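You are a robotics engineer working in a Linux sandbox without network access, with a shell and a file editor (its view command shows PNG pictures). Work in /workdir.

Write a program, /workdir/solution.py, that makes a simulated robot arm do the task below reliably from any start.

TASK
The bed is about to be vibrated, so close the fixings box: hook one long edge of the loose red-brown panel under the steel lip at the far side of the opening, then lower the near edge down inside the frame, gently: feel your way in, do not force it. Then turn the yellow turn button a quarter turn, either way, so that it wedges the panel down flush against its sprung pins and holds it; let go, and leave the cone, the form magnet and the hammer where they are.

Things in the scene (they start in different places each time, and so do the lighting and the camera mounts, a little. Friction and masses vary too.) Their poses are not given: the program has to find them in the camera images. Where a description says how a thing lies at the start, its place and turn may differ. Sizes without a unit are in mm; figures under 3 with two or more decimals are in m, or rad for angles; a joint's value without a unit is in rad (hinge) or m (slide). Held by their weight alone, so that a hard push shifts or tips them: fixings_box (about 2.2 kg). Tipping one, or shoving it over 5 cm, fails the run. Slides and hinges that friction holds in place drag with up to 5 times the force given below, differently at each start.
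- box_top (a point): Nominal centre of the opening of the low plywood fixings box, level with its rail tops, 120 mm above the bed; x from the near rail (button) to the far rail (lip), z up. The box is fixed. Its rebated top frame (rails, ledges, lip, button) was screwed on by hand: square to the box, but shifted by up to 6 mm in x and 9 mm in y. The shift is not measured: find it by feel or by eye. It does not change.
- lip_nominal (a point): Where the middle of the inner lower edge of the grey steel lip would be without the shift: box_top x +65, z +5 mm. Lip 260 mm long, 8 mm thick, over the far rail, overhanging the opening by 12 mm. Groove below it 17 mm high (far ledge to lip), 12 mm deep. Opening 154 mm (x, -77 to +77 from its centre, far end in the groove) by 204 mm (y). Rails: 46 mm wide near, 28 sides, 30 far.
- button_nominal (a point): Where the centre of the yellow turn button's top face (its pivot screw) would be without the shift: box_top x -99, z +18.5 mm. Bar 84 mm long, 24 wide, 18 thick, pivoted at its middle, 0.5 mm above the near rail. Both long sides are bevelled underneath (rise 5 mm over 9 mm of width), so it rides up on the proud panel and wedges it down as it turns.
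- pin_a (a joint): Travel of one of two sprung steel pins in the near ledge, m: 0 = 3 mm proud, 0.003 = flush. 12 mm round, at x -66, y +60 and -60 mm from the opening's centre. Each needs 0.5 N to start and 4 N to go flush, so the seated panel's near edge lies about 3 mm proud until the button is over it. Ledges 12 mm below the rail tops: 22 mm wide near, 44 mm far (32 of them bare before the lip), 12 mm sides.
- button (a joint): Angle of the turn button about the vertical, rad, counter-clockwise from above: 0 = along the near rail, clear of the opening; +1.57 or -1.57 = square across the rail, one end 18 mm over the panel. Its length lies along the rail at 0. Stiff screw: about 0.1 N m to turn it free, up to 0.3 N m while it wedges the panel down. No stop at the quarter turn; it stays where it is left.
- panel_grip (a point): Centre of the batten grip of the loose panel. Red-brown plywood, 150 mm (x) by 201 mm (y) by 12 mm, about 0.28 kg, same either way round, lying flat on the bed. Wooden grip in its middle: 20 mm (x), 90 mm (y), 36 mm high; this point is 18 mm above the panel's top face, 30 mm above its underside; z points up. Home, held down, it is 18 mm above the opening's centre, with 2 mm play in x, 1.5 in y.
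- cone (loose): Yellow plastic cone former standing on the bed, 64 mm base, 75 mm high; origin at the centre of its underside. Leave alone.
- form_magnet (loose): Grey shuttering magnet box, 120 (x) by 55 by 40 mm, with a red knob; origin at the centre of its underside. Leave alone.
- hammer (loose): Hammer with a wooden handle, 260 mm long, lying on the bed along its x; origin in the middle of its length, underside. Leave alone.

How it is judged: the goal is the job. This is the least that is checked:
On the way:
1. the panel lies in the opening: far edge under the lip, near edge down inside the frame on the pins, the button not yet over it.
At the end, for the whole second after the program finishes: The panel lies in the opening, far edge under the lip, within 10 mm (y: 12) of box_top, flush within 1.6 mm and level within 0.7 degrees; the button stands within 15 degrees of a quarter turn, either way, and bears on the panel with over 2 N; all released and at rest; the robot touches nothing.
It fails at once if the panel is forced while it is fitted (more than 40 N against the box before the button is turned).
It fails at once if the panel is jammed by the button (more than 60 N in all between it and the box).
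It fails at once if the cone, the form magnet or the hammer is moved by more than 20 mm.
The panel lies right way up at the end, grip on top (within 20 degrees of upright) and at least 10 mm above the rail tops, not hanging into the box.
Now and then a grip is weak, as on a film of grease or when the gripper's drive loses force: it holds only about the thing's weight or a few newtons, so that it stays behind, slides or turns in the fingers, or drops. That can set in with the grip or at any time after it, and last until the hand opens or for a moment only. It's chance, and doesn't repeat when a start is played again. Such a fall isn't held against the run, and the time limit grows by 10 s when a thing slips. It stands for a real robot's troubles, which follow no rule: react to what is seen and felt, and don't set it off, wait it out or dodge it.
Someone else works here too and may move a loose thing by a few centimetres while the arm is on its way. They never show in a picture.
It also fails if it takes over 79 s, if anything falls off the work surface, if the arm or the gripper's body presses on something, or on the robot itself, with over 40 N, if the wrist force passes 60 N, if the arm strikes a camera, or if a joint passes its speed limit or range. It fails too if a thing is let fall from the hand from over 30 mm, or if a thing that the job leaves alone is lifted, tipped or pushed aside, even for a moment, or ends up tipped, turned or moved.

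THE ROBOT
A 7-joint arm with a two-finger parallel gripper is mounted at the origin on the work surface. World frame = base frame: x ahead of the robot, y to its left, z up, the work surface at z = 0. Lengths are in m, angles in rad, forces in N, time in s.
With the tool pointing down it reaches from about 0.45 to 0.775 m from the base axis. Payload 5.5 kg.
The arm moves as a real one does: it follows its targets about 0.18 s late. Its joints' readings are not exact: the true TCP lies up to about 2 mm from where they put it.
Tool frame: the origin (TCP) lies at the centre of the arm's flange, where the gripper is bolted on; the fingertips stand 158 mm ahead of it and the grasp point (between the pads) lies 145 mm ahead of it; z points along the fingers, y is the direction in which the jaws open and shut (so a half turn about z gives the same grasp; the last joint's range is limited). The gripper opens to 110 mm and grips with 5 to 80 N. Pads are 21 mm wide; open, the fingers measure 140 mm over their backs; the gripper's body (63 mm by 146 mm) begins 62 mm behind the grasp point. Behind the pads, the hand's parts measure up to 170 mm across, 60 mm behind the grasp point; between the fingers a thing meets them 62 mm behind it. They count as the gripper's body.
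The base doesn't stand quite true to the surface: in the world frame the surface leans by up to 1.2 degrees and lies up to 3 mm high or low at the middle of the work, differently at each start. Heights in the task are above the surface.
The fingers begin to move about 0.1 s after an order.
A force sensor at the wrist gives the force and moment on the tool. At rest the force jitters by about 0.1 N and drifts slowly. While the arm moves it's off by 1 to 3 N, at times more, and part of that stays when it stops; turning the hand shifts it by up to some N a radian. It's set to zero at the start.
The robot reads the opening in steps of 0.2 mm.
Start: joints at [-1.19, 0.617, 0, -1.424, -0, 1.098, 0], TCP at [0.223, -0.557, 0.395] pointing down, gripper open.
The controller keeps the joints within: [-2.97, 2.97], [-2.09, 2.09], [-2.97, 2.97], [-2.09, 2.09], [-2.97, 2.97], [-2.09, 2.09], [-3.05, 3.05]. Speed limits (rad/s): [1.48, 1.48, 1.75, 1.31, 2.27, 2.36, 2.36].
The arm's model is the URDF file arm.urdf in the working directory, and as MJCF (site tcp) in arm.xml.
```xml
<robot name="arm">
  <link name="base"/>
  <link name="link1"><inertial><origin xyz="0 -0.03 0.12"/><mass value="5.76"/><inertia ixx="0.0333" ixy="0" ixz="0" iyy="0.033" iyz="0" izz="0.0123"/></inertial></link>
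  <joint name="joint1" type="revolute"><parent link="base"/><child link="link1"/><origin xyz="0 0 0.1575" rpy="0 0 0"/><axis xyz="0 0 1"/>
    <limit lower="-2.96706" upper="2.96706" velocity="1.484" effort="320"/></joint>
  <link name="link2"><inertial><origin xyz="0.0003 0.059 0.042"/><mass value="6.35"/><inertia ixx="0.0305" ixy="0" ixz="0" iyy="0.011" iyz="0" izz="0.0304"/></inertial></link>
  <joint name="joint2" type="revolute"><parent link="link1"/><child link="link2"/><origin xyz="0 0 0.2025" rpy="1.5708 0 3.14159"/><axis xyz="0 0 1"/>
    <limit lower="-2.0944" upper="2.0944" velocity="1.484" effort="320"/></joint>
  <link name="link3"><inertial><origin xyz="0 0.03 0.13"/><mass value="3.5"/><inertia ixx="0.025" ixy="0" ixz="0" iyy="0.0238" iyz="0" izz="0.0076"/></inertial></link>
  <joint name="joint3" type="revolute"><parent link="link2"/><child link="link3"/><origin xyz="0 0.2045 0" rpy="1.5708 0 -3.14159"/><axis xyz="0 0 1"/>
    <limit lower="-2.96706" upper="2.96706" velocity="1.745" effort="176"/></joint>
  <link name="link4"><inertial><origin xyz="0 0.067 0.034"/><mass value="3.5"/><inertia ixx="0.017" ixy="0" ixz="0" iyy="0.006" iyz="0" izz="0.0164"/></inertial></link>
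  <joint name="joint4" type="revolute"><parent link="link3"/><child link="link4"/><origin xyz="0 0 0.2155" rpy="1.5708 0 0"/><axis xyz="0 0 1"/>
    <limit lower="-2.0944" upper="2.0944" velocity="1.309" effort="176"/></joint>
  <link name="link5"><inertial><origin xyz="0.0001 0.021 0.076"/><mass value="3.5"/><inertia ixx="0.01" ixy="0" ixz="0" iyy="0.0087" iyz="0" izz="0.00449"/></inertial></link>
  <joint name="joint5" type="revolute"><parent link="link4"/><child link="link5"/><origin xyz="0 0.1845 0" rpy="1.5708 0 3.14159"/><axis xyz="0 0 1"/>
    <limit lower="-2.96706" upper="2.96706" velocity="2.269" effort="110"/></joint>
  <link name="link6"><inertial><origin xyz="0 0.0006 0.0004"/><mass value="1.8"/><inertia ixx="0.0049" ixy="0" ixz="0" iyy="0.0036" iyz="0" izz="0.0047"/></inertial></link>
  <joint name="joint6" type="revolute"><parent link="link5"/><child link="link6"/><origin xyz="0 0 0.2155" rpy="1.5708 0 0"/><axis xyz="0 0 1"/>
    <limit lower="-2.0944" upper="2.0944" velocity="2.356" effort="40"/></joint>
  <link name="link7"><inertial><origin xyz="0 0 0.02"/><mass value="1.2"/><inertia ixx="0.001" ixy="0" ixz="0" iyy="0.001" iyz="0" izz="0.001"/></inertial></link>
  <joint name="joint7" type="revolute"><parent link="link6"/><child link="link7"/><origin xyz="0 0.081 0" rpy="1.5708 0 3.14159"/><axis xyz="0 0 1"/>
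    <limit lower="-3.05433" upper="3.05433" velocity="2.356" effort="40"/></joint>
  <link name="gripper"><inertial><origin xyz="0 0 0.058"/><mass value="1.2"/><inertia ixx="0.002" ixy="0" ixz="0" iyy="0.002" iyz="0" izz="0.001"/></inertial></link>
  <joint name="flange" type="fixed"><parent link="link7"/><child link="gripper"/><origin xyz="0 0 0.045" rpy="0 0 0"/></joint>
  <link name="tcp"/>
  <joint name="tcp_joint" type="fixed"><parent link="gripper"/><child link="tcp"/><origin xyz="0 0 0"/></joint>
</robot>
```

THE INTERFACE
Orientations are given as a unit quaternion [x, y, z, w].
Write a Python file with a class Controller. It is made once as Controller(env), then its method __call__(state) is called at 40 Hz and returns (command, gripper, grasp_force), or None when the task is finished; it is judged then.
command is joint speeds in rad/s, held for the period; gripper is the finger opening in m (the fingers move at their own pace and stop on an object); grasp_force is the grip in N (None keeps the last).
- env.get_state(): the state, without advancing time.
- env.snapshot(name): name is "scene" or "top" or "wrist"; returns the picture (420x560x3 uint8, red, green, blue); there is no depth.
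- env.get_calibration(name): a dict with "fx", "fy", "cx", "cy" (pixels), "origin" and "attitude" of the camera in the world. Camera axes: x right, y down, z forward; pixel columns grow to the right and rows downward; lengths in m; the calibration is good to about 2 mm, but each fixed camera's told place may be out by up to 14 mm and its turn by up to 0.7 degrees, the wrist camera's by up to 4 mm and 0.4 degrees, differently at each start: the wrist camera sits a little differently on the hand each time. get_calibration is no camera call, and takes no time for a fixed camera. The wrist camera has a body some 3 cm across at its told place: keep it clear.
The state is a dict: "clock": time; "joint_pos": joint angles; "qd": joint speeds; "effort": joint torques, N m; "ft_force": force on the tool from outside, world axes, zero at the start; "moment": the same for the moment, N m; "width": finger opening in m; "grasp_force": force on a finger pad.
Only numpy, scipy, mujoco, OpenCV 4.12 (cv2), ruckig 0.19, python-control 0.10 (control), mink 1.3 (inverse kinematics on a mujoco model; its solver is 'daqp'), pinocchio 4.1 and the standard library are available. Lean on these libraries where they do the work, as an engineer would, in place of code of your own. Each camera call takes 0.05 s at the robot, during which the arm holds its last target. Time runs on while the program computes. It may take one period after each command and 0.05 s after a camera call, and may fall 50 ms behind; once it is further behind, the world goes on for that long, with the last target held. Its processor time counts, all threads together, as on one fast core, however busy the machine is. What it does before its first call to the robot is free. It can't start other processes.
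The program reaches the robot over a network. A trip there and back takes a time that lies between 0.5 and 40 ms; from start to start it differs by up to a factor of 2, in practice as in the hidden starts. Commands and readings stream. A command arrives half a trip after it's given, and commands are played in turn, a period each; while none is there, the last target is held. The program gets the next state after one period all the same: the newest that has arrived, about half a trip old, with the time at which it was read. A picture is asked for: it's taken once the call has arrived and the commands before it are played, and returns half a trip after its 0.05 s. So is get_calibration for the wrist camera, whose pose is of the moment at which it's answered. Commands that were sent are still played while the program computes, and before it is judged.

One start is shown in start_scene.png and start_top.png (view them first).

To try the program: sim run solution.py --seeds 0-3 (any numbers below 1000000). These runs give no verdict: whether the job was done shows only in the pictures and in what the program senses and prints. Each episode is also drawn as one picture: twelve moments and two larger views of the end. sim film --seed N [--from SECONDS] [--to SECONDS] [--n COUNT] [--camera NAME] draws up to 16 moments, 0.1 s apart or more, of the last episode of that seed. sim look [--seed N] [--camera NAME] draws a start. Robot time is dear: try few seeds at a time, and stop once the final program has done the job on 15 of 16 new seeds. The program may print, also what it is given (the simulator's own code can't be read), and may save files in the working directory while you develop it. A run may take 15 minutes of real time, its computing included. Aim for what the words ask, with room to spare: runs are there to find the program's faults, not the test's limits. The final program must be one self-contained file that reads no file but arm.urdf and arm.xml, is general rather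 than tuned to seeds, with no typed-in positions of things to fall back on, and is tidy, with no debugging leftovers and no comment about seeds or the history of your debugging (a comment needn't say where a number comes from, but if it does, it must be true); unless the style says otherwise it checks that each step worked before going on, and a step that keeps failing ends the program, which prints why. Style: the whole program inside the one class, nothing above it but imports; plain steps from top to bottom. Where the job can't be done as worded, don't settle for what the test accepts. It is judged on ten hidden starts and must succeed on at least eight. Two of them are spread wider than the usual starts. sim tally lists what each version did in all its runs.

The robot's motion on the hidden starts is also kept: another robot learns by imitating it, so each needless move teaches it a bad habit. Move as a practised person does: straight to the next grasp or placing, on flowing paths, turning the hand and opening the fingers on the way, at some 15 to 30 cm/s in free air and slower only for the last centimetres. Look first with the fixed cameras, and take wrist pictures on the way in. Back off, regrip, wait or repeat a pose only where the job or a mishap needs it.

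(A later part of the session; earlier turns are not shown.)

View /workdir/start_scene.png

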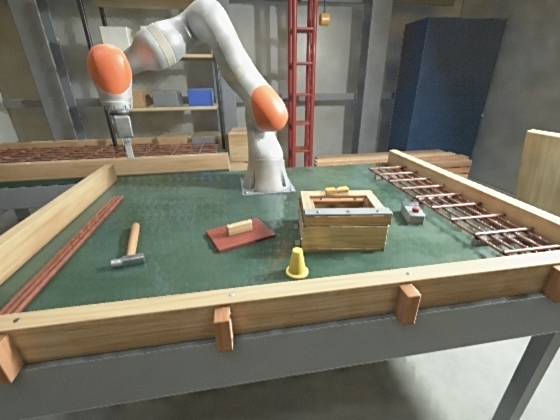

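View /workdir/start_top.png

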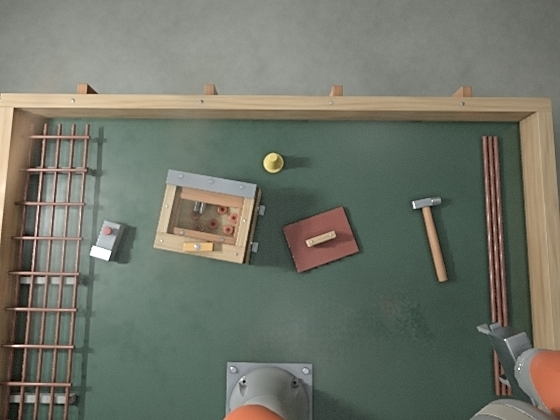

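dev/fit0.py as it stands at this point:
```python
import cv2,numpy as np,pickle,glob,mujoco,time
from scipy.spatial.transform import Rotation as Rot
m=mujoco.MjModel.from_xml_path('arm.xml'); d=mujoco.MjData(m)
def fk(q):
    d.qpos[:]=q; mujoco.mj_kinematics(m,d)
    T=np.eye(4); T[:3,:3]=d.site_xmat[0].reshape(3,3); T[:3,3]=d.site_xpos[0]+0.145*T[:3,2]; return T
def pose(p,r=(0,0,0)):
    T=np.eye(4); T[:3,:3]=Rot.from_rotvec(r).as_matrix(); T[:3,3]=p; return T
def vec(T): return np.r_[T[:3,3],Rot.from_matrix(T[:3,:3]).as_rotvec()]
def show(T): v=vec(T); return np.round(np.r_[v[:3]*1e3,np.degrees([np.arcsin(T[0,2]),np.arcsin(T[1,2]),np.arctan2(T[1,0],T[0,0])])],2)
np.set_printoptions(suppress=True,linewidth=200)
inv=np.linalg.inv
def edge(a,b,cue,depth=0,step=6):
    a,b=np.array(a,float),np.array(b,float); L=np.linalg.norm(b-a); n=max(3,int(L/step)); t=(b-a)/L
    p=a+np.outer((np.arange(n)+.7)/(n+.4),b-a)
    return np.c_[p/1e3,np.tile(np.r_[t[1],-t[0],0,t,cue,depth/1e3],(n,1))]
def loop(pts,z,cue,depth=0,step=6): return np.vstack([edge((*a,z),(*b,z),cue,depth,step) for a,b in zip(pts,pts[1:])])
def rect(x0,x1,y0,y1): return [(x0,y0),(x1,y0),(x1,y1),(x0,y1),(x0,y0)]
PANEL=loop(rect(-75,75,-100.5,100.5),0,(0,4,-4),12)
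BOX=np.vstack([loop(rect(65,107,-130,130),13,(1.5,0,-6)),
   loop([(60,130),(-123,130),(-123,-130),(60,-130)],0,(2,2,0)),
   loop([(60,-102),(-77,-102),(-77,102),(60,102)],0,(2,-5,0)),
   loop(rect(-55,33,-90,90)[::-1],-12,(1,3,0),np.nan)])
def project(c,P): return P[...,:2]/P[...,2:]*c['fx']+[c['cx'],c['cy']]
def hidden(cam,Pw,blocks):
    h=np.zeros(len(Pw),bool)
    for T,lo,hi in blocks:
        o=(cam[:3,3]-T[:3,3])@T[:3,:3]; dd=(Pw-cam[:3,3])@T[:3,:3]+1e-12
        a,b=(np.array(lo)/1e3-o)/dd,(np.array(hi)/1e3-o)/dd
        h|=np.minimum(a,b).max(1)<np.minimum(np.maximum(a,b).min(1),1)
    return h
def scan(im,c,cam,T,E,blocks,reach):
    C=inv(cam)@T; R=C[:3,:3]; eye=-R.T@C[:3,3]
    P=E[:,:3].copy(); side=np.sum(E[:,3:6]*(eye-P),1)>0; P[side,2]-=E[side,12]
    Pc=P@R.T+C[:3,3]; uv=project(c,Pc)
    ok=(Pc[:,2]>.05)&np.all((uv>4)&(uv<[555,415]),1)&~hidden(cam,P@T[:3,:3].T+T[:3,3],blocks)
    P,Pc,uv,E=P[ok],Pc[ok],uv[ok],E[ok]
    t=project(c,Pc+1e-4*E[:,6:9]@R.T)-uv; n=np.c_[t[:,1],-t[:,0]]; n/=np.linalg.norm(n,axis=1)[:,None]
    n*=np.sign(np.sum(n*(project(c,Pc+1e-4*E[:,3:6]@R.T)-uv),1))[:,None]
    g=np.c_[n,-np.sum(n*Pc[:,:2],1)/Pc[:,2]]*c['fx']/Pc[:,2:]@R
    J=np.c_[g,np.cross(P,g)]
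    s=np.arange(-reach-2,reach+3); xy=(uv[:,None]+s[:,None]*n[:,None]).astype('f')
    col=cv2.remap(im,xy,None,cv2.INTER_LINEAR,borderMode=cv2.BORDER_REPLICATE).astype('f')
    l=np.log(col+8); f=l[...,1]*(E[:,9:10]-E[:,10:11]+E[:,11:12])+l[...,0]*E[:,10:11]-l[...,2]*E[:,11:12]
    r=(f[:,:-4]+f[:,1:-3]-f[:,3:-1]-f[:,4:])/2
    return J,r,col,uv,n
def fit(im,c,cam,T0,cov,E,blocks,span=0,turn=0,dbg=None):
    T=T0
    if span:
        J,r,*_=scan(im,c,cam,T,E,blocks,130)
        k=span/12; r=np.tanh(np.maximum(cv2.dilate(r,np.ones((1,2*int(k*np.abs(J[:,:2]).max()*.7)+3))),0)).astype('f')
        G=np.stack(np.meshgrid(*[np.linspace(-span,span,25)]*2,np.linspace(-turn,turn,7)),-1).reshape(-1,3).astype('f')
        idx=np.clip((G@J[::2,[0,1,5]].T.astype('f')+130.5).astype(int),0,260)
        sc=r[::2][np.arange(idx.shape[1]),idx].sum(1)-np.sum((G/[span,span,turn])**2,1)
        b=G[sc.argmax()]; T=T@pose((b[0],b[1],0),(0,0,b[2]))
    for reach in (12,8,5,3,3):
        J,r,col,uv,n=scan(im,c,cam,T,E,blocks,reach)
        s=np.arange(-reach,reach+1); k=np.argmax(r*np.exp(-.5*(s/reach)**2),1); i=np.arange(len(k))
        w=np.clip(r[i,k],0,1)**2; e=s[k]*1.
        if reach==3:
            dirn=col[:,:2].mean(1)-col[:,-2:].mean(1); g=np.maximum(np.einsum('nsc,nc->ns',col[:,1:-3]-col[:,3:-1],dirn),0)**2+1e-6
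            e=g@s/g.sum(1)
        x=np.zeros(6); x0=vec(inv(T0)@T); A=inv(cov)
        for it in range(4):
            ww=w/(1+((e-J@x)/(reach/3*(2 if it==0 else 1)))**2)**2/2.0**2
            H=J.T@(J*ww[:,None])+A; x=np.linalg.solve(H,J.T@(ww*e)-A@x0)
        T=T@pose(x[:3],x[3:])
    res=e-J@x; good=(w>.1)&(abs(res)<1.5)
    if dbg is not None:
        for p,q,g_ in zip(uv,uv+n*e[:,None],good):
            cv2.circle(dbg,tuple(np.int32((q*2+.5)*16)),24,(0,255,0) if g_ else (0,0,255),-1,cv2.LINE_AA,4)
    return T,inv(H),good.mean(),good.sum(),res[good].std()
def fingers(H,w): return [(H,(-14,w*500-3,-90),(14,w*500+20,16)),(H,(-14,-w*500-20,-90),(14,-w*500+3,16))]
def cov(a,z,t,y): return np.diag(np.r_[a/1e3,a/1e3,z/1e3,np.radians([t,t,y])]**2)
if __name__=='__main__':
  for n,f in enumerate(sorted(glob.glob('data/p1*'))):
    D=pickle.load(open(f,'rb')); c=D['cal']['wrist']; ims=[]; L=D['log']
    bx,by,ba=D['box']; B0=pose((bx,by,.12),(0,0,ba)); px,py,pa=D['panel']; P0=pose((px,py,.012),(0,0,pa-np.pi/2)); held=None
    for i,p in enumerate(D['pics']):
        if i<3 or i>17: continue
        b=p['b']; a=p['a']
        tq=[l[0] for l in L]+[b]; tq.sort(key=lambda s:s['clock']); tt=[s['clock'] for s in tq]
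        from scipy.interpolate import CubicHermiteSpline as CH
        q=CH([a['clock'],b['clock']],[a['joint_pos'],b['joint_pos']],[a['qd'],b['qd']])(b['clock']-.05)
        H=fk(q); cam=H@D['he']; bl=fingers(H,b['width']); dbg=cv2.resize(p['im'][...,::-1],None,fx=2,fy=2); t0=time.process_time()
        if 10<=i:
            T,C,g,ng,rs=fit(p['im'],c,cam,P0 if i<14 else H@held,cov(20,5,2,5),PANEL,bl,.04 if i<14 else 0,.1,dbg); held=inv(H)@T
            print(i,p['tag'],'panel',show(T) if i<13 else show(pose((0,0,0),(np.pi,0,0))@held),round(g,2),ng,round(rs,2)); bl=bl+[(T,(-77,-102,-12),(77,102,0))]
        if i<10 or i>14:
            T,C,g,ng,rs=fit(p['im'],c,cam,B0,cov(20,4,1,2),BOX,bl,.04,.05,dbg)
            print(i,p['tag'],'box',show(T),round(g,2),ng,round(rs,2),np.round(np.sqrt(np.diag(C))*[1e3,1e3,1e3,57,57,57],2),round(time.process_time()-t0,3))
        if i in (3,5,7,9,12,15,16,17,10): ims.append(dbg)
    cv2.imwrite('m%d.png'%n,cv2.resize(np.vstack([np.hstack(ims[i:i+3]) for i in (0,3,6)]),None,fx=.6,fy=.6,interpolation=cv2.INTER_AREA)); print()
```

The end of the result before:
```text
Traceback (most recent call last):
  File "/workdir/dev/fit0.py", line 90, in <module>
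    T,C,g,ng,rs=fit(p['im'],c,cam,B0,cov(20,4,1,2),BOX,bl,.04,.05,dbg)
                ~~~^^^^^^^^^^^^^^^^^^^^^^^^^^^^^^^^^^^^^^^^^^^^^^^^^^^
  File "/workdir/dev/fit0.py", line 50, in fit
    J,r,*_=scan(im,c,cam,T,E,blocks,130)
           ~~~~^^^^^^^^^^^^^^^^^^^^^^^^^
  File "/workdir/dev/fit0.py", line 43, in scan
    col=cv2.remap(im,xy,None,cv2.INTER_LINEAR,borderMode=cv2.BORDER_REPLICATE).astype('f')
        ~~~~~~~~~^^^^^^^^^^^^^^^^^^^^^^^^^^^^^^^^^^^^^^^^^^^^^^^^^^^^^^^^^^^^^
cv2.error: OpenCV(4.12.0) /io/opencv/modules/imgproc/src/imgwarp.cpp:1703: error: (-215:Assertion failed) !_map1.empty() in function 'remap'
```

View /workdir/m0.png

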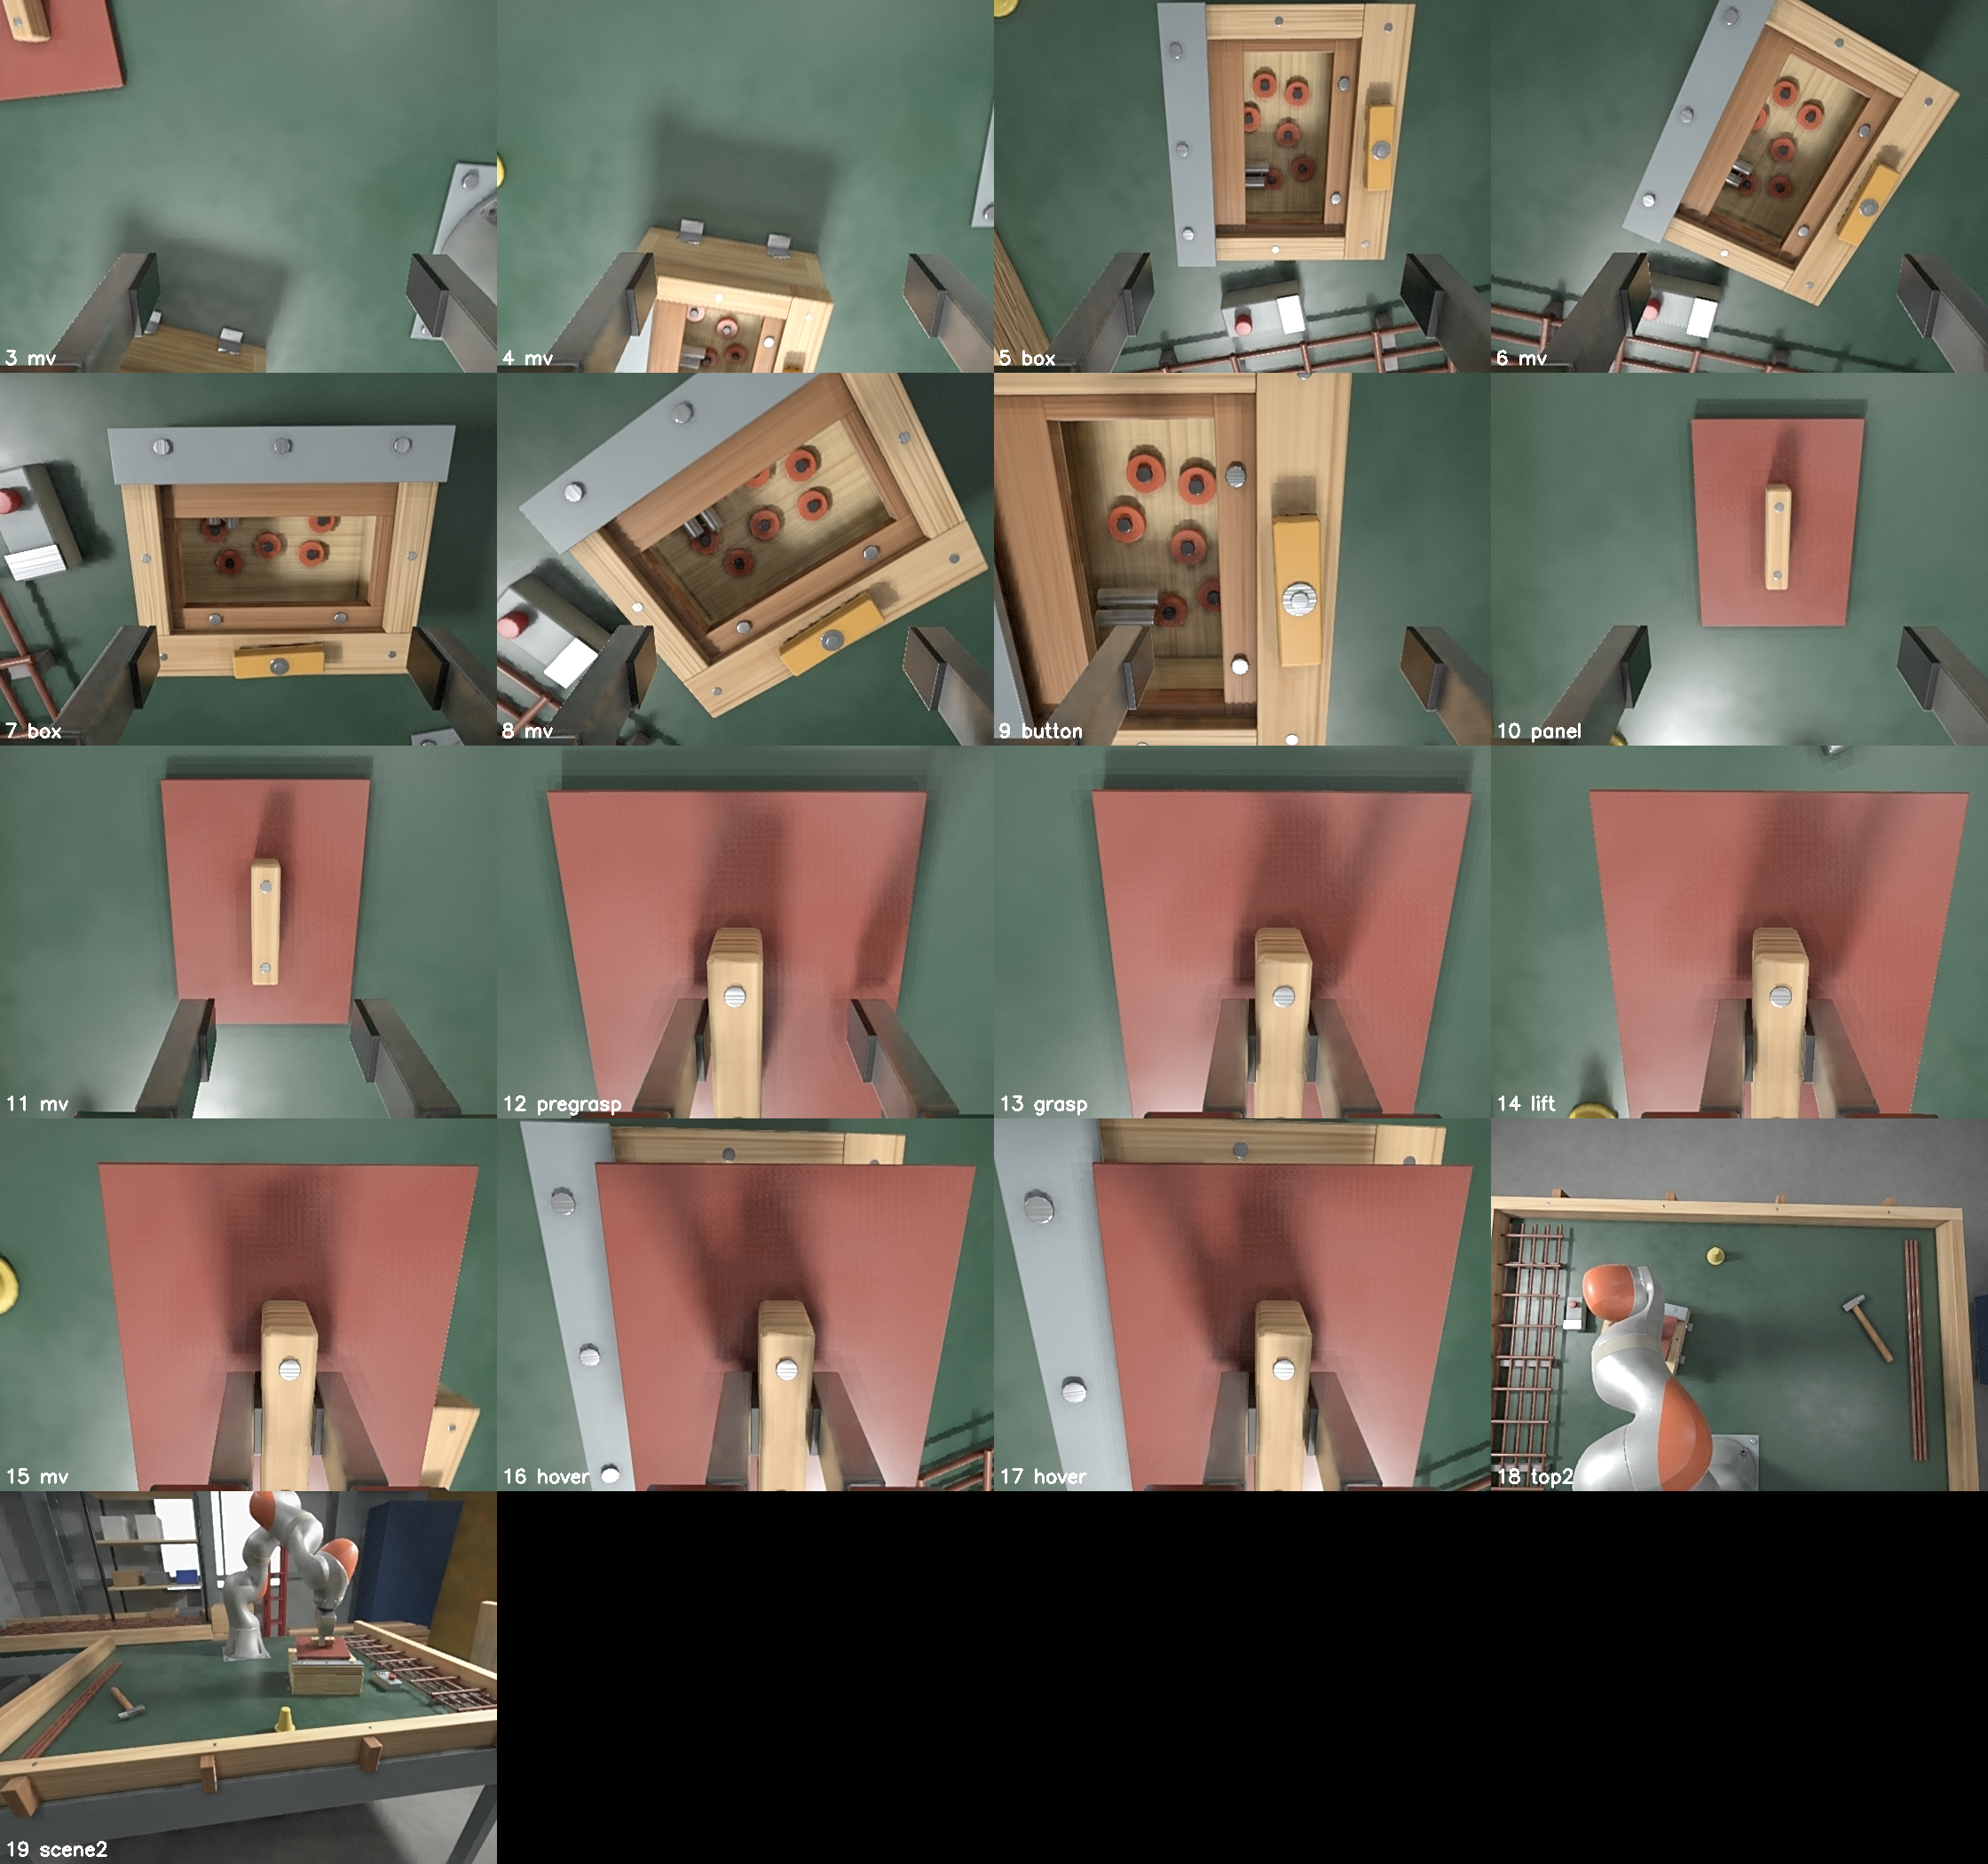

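```bash
cd /workdir; python - <<'E'
s=open('dev/fit0.py').read()
s=s.replace("    P,Pc,uv,E=P[ok]","    if ok.sum()<10: raise ValueError\n    P,Pc,uv,E=P[ok]")
s=s.replace("def fit(im","def fit(*a,**k):\n    try: return fit_(*a,**k)\n    except ValueError: return a[3],a[4],0,0,0\ndef fit_(im")
open('dev/fit0.py','w').write(s)
E
OMP_NUM_THREADS=1 python dev/fit0.py
```

View /workdir/m2.png

```text
3 mv box [498. 268. 120.   0.  -0. -12.] 0 0 0 [20.   20.    4.    0.99  0.99  1.99] 0.002
4 mv box [480.91 268.88 121.53  -0.22  -0.22 -11.62] 0.86 91 0.37 [0.65 1.2  1.68 0.87 0.76 0.57] 0.009
5 box box [481.76 268.53 122.64   0.04  -0.54 -11.62] 1.0 270 0.31 [0.2  0.27 0.56 0.33 0.41 0.11] 0.022
6 mv box [480.27 267.51 122.2    0.24  -0.26 -11.27] 0.95 276 0.36 [0.17 0.31 0.63 0.34 0.36 0.13] 0.015
7 box box [479.7  262.6  122.65  -0.07  -0.26 -11.64] 0.89 254 0.29 [0.15 0.32 0.4  0.33 0.21 0.12] 0.017
8 mv box [479.31 265.95 122.28   0.14  -0.16 -11.72] 0.9 237 0.42 [0.15 0.32 0.38 0.27 0.26 0.11] 0.014
9 button box [482.2  269.96 117.35   0.93  -0.58 -11.58] 0.75 112 0.38 [0.17 0.23 0.43 0.56 0.42 0.13] 0.011
10 panel panel [ 618.54 -271.32    8.15   -0.2    -0.72   10.88] 1.0 116 0.21
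11 mv panel [ 635.64 -279.99    6.71    0.28   -0.57   10.95] 1.0 95 0.15
12 pregrasp panel [ 636.64 -279.23    8.06    0.04   -0.8    11.  ] 1.0 63 0.19
13 grasp panel [ 10.56   2.26 -28.19  -0.5    0.15 -90.32] 1.0 78 0.3
14 lift panel [ 10.71   2.2  -28.17  -0.56   0.02 -90.32] 0.92 72 0.37
15 mv panel [ 10.57   2.08 -28.26  -0.52  -0.16 -90.43] 1.0 78 0.42
15 mv box [478.38 270.63 120.85   0.12  -0.2  -11.62] 1.0 22 0.17 [5.08 3.36 3.87 0.88 0.97 1.2 ] 0.009
16 hover panel [ 10.09   2.12 -28.08  -0.37  -0.05 -90.44] 0.99 77 0.29
16 hover box [481.94 268.46 120.94   0.13   0.24 -11.78] 0.99 74 0.29 [0.63 0.26 1.83 0.67 0.72 0.18] 0.012
17 hover panel [ 10.06   2.04 -27.99  -0.32  -0.08 -90.41] 0.95 74 0.22
17 hover box [482.22 268.66 121.21   0.24   0.12 -11.78] 1.0 47 0.27 [0.79 0.5  1.87 0.79 0.68 0.3 ] 0.012

3 mv box [ 511.1  -296.74  117.26   -0.79   -0.12    2.43] 0.85 224 0.23 [0.22 0.31 0.55 0.3  0.4  0.14] 0.015
4 mv box [ 509.67 -297.97  116.24   -0.89   -0.3     2.54] 0.96 244 0.22 [0.23 0.21 0.46 0.24 0.44 0.12] 0.014
5 box box [ 509.88 -298.2   116.31   -0.95   -0.22    2.54] 0.95 281 0.24 [0.19 0.22 0.53 0.3  0.39 0.1 ] 0.015
6 mv box [ 509.76 -298.58  116.23   -0.78   -0.11    2.6 ] 0.94 274 0.31 [0.17 0.27 0.61 0.32 0.36 0.12] 0.014
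7 box box [ 510.58 -300.1   116.42   -0.74   -0.07    2.56] 0.87 256 0.32 [0.15 0.34 0.38 0.34 0.22 0.1 ] 0.014
8 mv box [ 510.02 -299.26  116.24   -0.92   -0.19    2.61] 0.86 215 0.27 [0.16 0.36 0.36 0.29 0.25 0.12] 0.013
9 button box [ 510.19 -297.53  116.06   -1.35   -0.68    2.53] 0.84 128 0.26 [0.17 0.22 0.67 0.45 0.42 0.12] 0.009
10 panel panel [596.    84.57  11.9   -0.91   0.05  47.18] 1.0 116 0.21
11 mv panel [596.08  84.81  11.84  -0.92   0.09  47.2 ] 1.0 86 0.21
12 pregrasp panel [596.71  84.44  12.12  -0.83   0.33  47.59] 1.0 58 0.45
13 grasp panel [ 21.74   0.96 -23.87   0.82   0.33 -90.23] 0.99 72 0.43
14 lift panel [ 22.11   1.17 -23.99   0.77   0.39 -90.22] 0.88 64 0.41
15 mv panel [ 22.09   1.08 -23.71   0.59   0.25 -90.31] 0.92 67 0.34
15 mv box [ 510.97 -308.11  116.33   -0.59    0.12    2.51] 0.79 27 0.19 [ 0.86 20.    1.76  0.86  0.64  0.8 ] 0.011
16 hover panel [ 21.31   1.12 -23.71   0.67   0.23 -90.32] 0.89 65 0.15
16 hover box [ 510.96 -298.32  115.93   -0.19   -0.1     2.5 ] 0.99 79 0.34 [0.62 0.21 1.52 0.65 0.68 0.18] 0.012
17 hover panel [ 21.2    0.1  -22.01   0.44   0.21 -90.47] 0.82 60 0.3
17 hover box [ 511.02 -298.35  116.31   -0.28   -0.18    2.55] 0.97 59 0.5 [0.64 0.22 1.26 0.7  0.66 0.19] 0.011

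3 mv box [ 568.88 -285.94  115.09    3.05   -0.01   13.29] 0.81 169 0.42 [0.42 0.31 0.92 0.51 0.43 0.19] 0.012
4 mv box [ 568.71 -287.66  121.12    0.95    0.15   13.15] 0.93 272 0.24 [0.2  0.21 0.46 0.31 0.43 0.12] 0.014
5 box box [ 567.92 -289.09  120.61    0.99    0.14   13.11] 0.86 201 0.27 [0.24 0.31 0.57 0.37 0.43 0.13] 0.014
6 mv box [ 566.5  -288.99  120.67    0.99    0.23   13.16] 0.8 218 0.3 [0.2  0.32 0.54 0.37 0.37 0.12] 0.014
7 box box [ 564.55 -291.15  120.88    1.26    0.27   13.16] 0.85 242 0.22 [0.13 0.31 0.36 0.35 0.24 0.09] 0.014
8 mv box [ 565.59 -289.35  120.58    1.11    0.17   13.2 ] 0.97 199 0.26 [0.24 0.34 0.33 0.29 0.28 0.12] 0.012
9 button box [ 559.85 -252.81  120.99    0.14   -0.07   13.19] 0.66 87 0.36 [0.16 0.68 1.57 0.74 0.83 0.14] 0.009
10 panel panel [520.47 146.08  12.7    0.44   0.21 -20.61] 1.0 116 0.15
11 mv panel [520.21 145.93  11.1    0.46   0.   -20.54] 1.0 95 0.15
12 pregrasp panel [519.38 147.44  13.04  -0.07   0.38 -20.36] 1.0 58 0.27
13 grasp panel [ 22.27  -0.25 -22.98   0.29   0.31 -89.69] 1.0 73 0.27
14 lift panel [ 22.55  -0.61 -23.26   0.46   0.36 -89.8 ] 0.85 62 0.43
15 mv panel [ 22.32  -0.7  -23.1    0.39   0.36 -89.84] 0.92 67 0.48
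15 mv box [ 564.06 -266.74  120.8     0.6     0.07   13.22] 0.88 37 0.33 [ 0.64 19.76  1.1   0.87  0.67  0.56] 0.011
16 hover panel [ 21.96  -1.   -22.57  -0.02   0.32 -90.03] 0.86 63 0.51
16 hover box [ 561.18 -261.73  120.88    0.28    0.23   13.06] 0.51 36 0.25 [0.87 2.41 1.93 0.87 0.72 0.36] 0.012
17 hover panel [ 22.09  -0.81 -23.06   0.29   0.21 -89.85] 0.93 68 0.56
17 hover box [ 559.75 -261.91  122.44   -0.7    -0.36   13.14] 0.58 46 0.24 [0.36 2.03 1.2  0.82 0.52 0.23] 0.012
```

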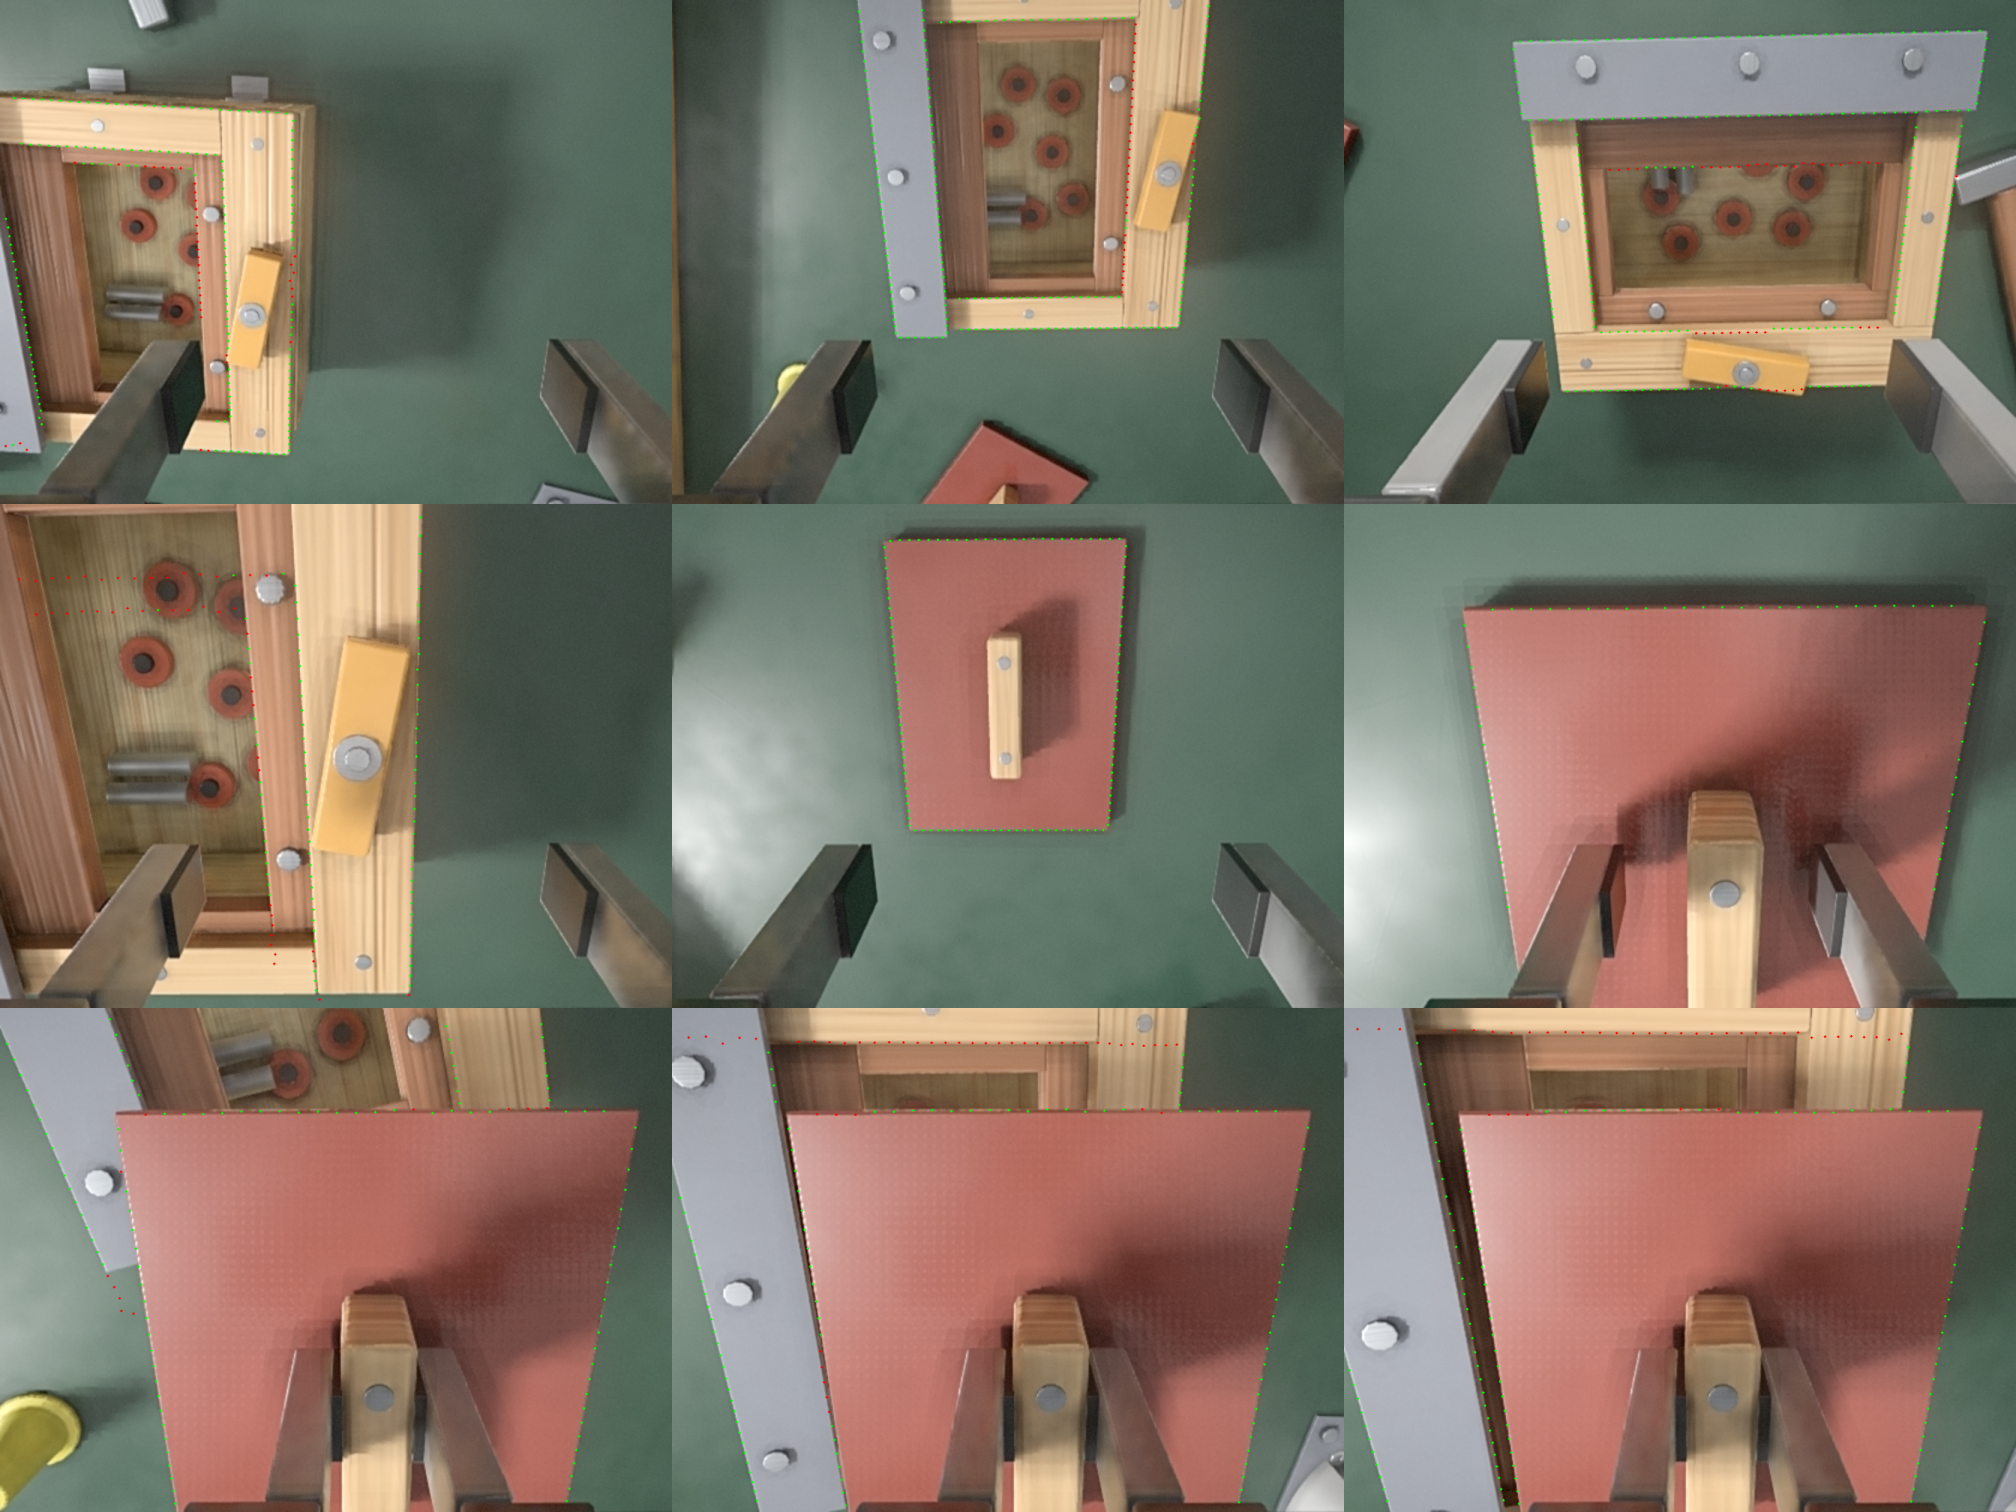

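```bash
cd /workdir; cat > dev/fit1.py <<'E'
import sys; sys.path.insert(0,'dev')
from fit0 import *
from scipy.optimize import least_squares
def e3(a,b,out,cue,step=1.2):
    E=edge(a,b,cue,0,step); E[:,3:6]=out; return E
ims=[]
for n,f in enumerate(sorted(glob.glob('data/p1*'))):
    D=pickle.load(open(f,'rb')); c=D['cal']['wrist']; he=D['he']
    for i in (2,5,7,10):
        p=D['pics'][i]; w=p['b']['width']*500; cue=(-3,0,0)
        E=np.vstack([x for s in (1,-1) for x in (e3((-9.5,s*w,13),(9.5,s*w,13),(0,0,1),cue),e3((10.5,s*w,12),(10.5,s*w,-12),(1,0,0),cue),e3((-10.5,s*(w+.3),13),(-10.5,s*(w+2.2),13),(0,0,1),cue,.3))])
        E[:,:3]-=he[:3,3]; T0=pose(he[:3,3])
        dbg=cv2.resize(p['im'][...,::-1],None,fx=2,fy=2)
        T,C,g,ng,rs=fit(p['im'],c,he,T0,cov(2.5,2.5,.2,.2),E,[],.005,.002,dbg)
        he2=T0@inv(T)@he
        print(i,round(w,2),show(inv(T)@T0),round(g,2),ng,round(rs,2))
        if i==2: HE=he2; ims.append(dbg[520:800])
    bx,by,ba=D['box']
    for i in (5,7):
        p=D['pics'][i]; H=fk(p['b']['joint_pos'])
        T,*_=fit(p['im'],c,H@HE,pose((bx,by,.12),(0,0,ba)),cov(20,4,1,2),BOX,fingers(H,.11),.04,.05); print('box',show(T))
    p=D['pics'][13]; H=fk(p['b']['joint_pos']); px,py,pa=D['panel']
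    T,*_=fit(p['im'],c,H@HE,pose((px,py,.012),(0,0,pa-np.pi/2)),cov(20,4,1,2),PANEL,fingers(H,.02),.04,.05); print('held',show(pose((0,0,0),(np.pi,0,0))@inv(H)@T))
cv2.imwrite('m.png',cv2.resize(np.vstack(ims),None,fx=1.6,fy=1.6))
E
OMP_NUM_THREADS=1 python dev/fit1.py
```

View /workdir/m.png

```text
2 55.23 [-3.46  1.99 -0.74 -0.04  0.09 -0.07] 0.99 81 0.29
5 55.01 [-3.45  1.82 -0.73 -0.04  0.09 -0.06] 0.98 80 0.41
7 55.01 [-3.62  1.89 -0.98 -0.04  0.09 -0.06] 0.99 81 0.26
10 55.01 [-3.59  1.92 -1.18 -0.04  0.05 -0.01] 0.99 81 0.33
box [483.45 264.3  123.22  -0.02  -0.49 -11.56]
box [483.81 264.14 123.28  -0.12  -0.31 -11.56]
held [  6.97   0.02 -27.6   -0.42   0.06 -90.25]
2 55.23 [-0.26  1.53  1.23 -0.02 -0.03  0.09] 1.0 82 0.28
5 55.01 [-0.34  1.53  1.19 -0.02 -0.03  0.08] 0.94 77 0.27
7 55.01 [-0.44  1.47  1.23 -0.02  0.02  0.04] 0.99 81 0.24
10 55.01 [-0.27  1.58  1.31 -0.02 -0.02  0.08] 1.0 82 0.28
box [ 511.43 -298.53  115.12   -0.94   -0.19    2.44]
box [ 510.91 -298.58  115.17   -0.78   -0.03    2.47]
held [ 21.43  -0.86 -25.04   0.7    0.09 -90.36]
2 55.23 [-2.03 -1.09  0.3  -0.04 -0.07  0.07] 1.0 82 0.27
5 55.01 [-2.02 -1.04  0.35 -0.04 -0.07  0.06] 1.0 82 0.25
7 55.01 [-2.35 -1.2  -0.   -0.04 -0.07  0.05] 0.9 74 0.47
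10 55.01 [-2.03 -1.03  0.39 -0.04 -0.06  0.06] 0.98 80 0.22
box [ 566.99 -291.64  120.31    1.03    0.2    13.04]
box [ 567.   -292.02  120.57    1.21    0.32   13.1 ]
held [ 20.13   0.78 -23.35   0.31   0.09 -89.76]
```

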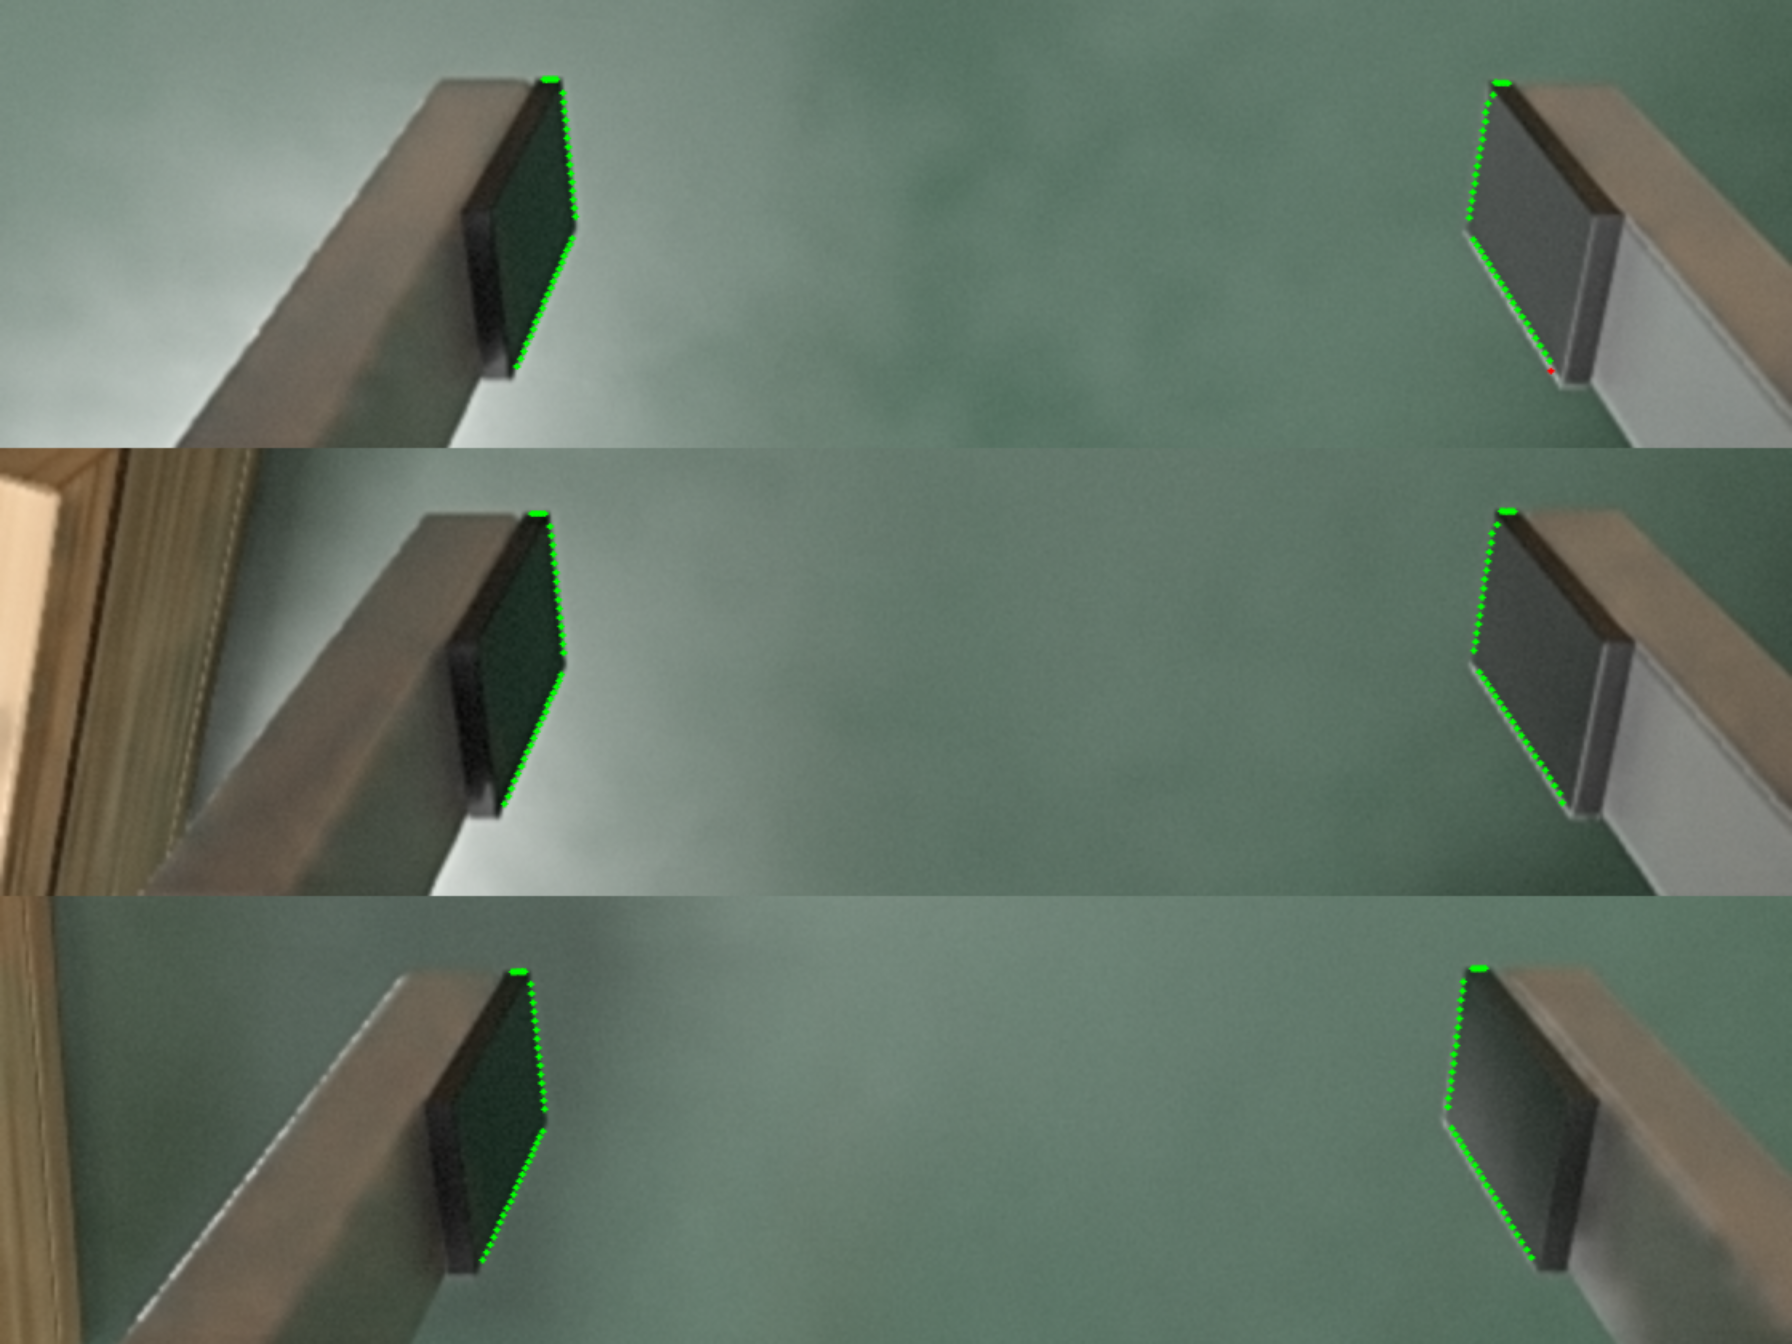

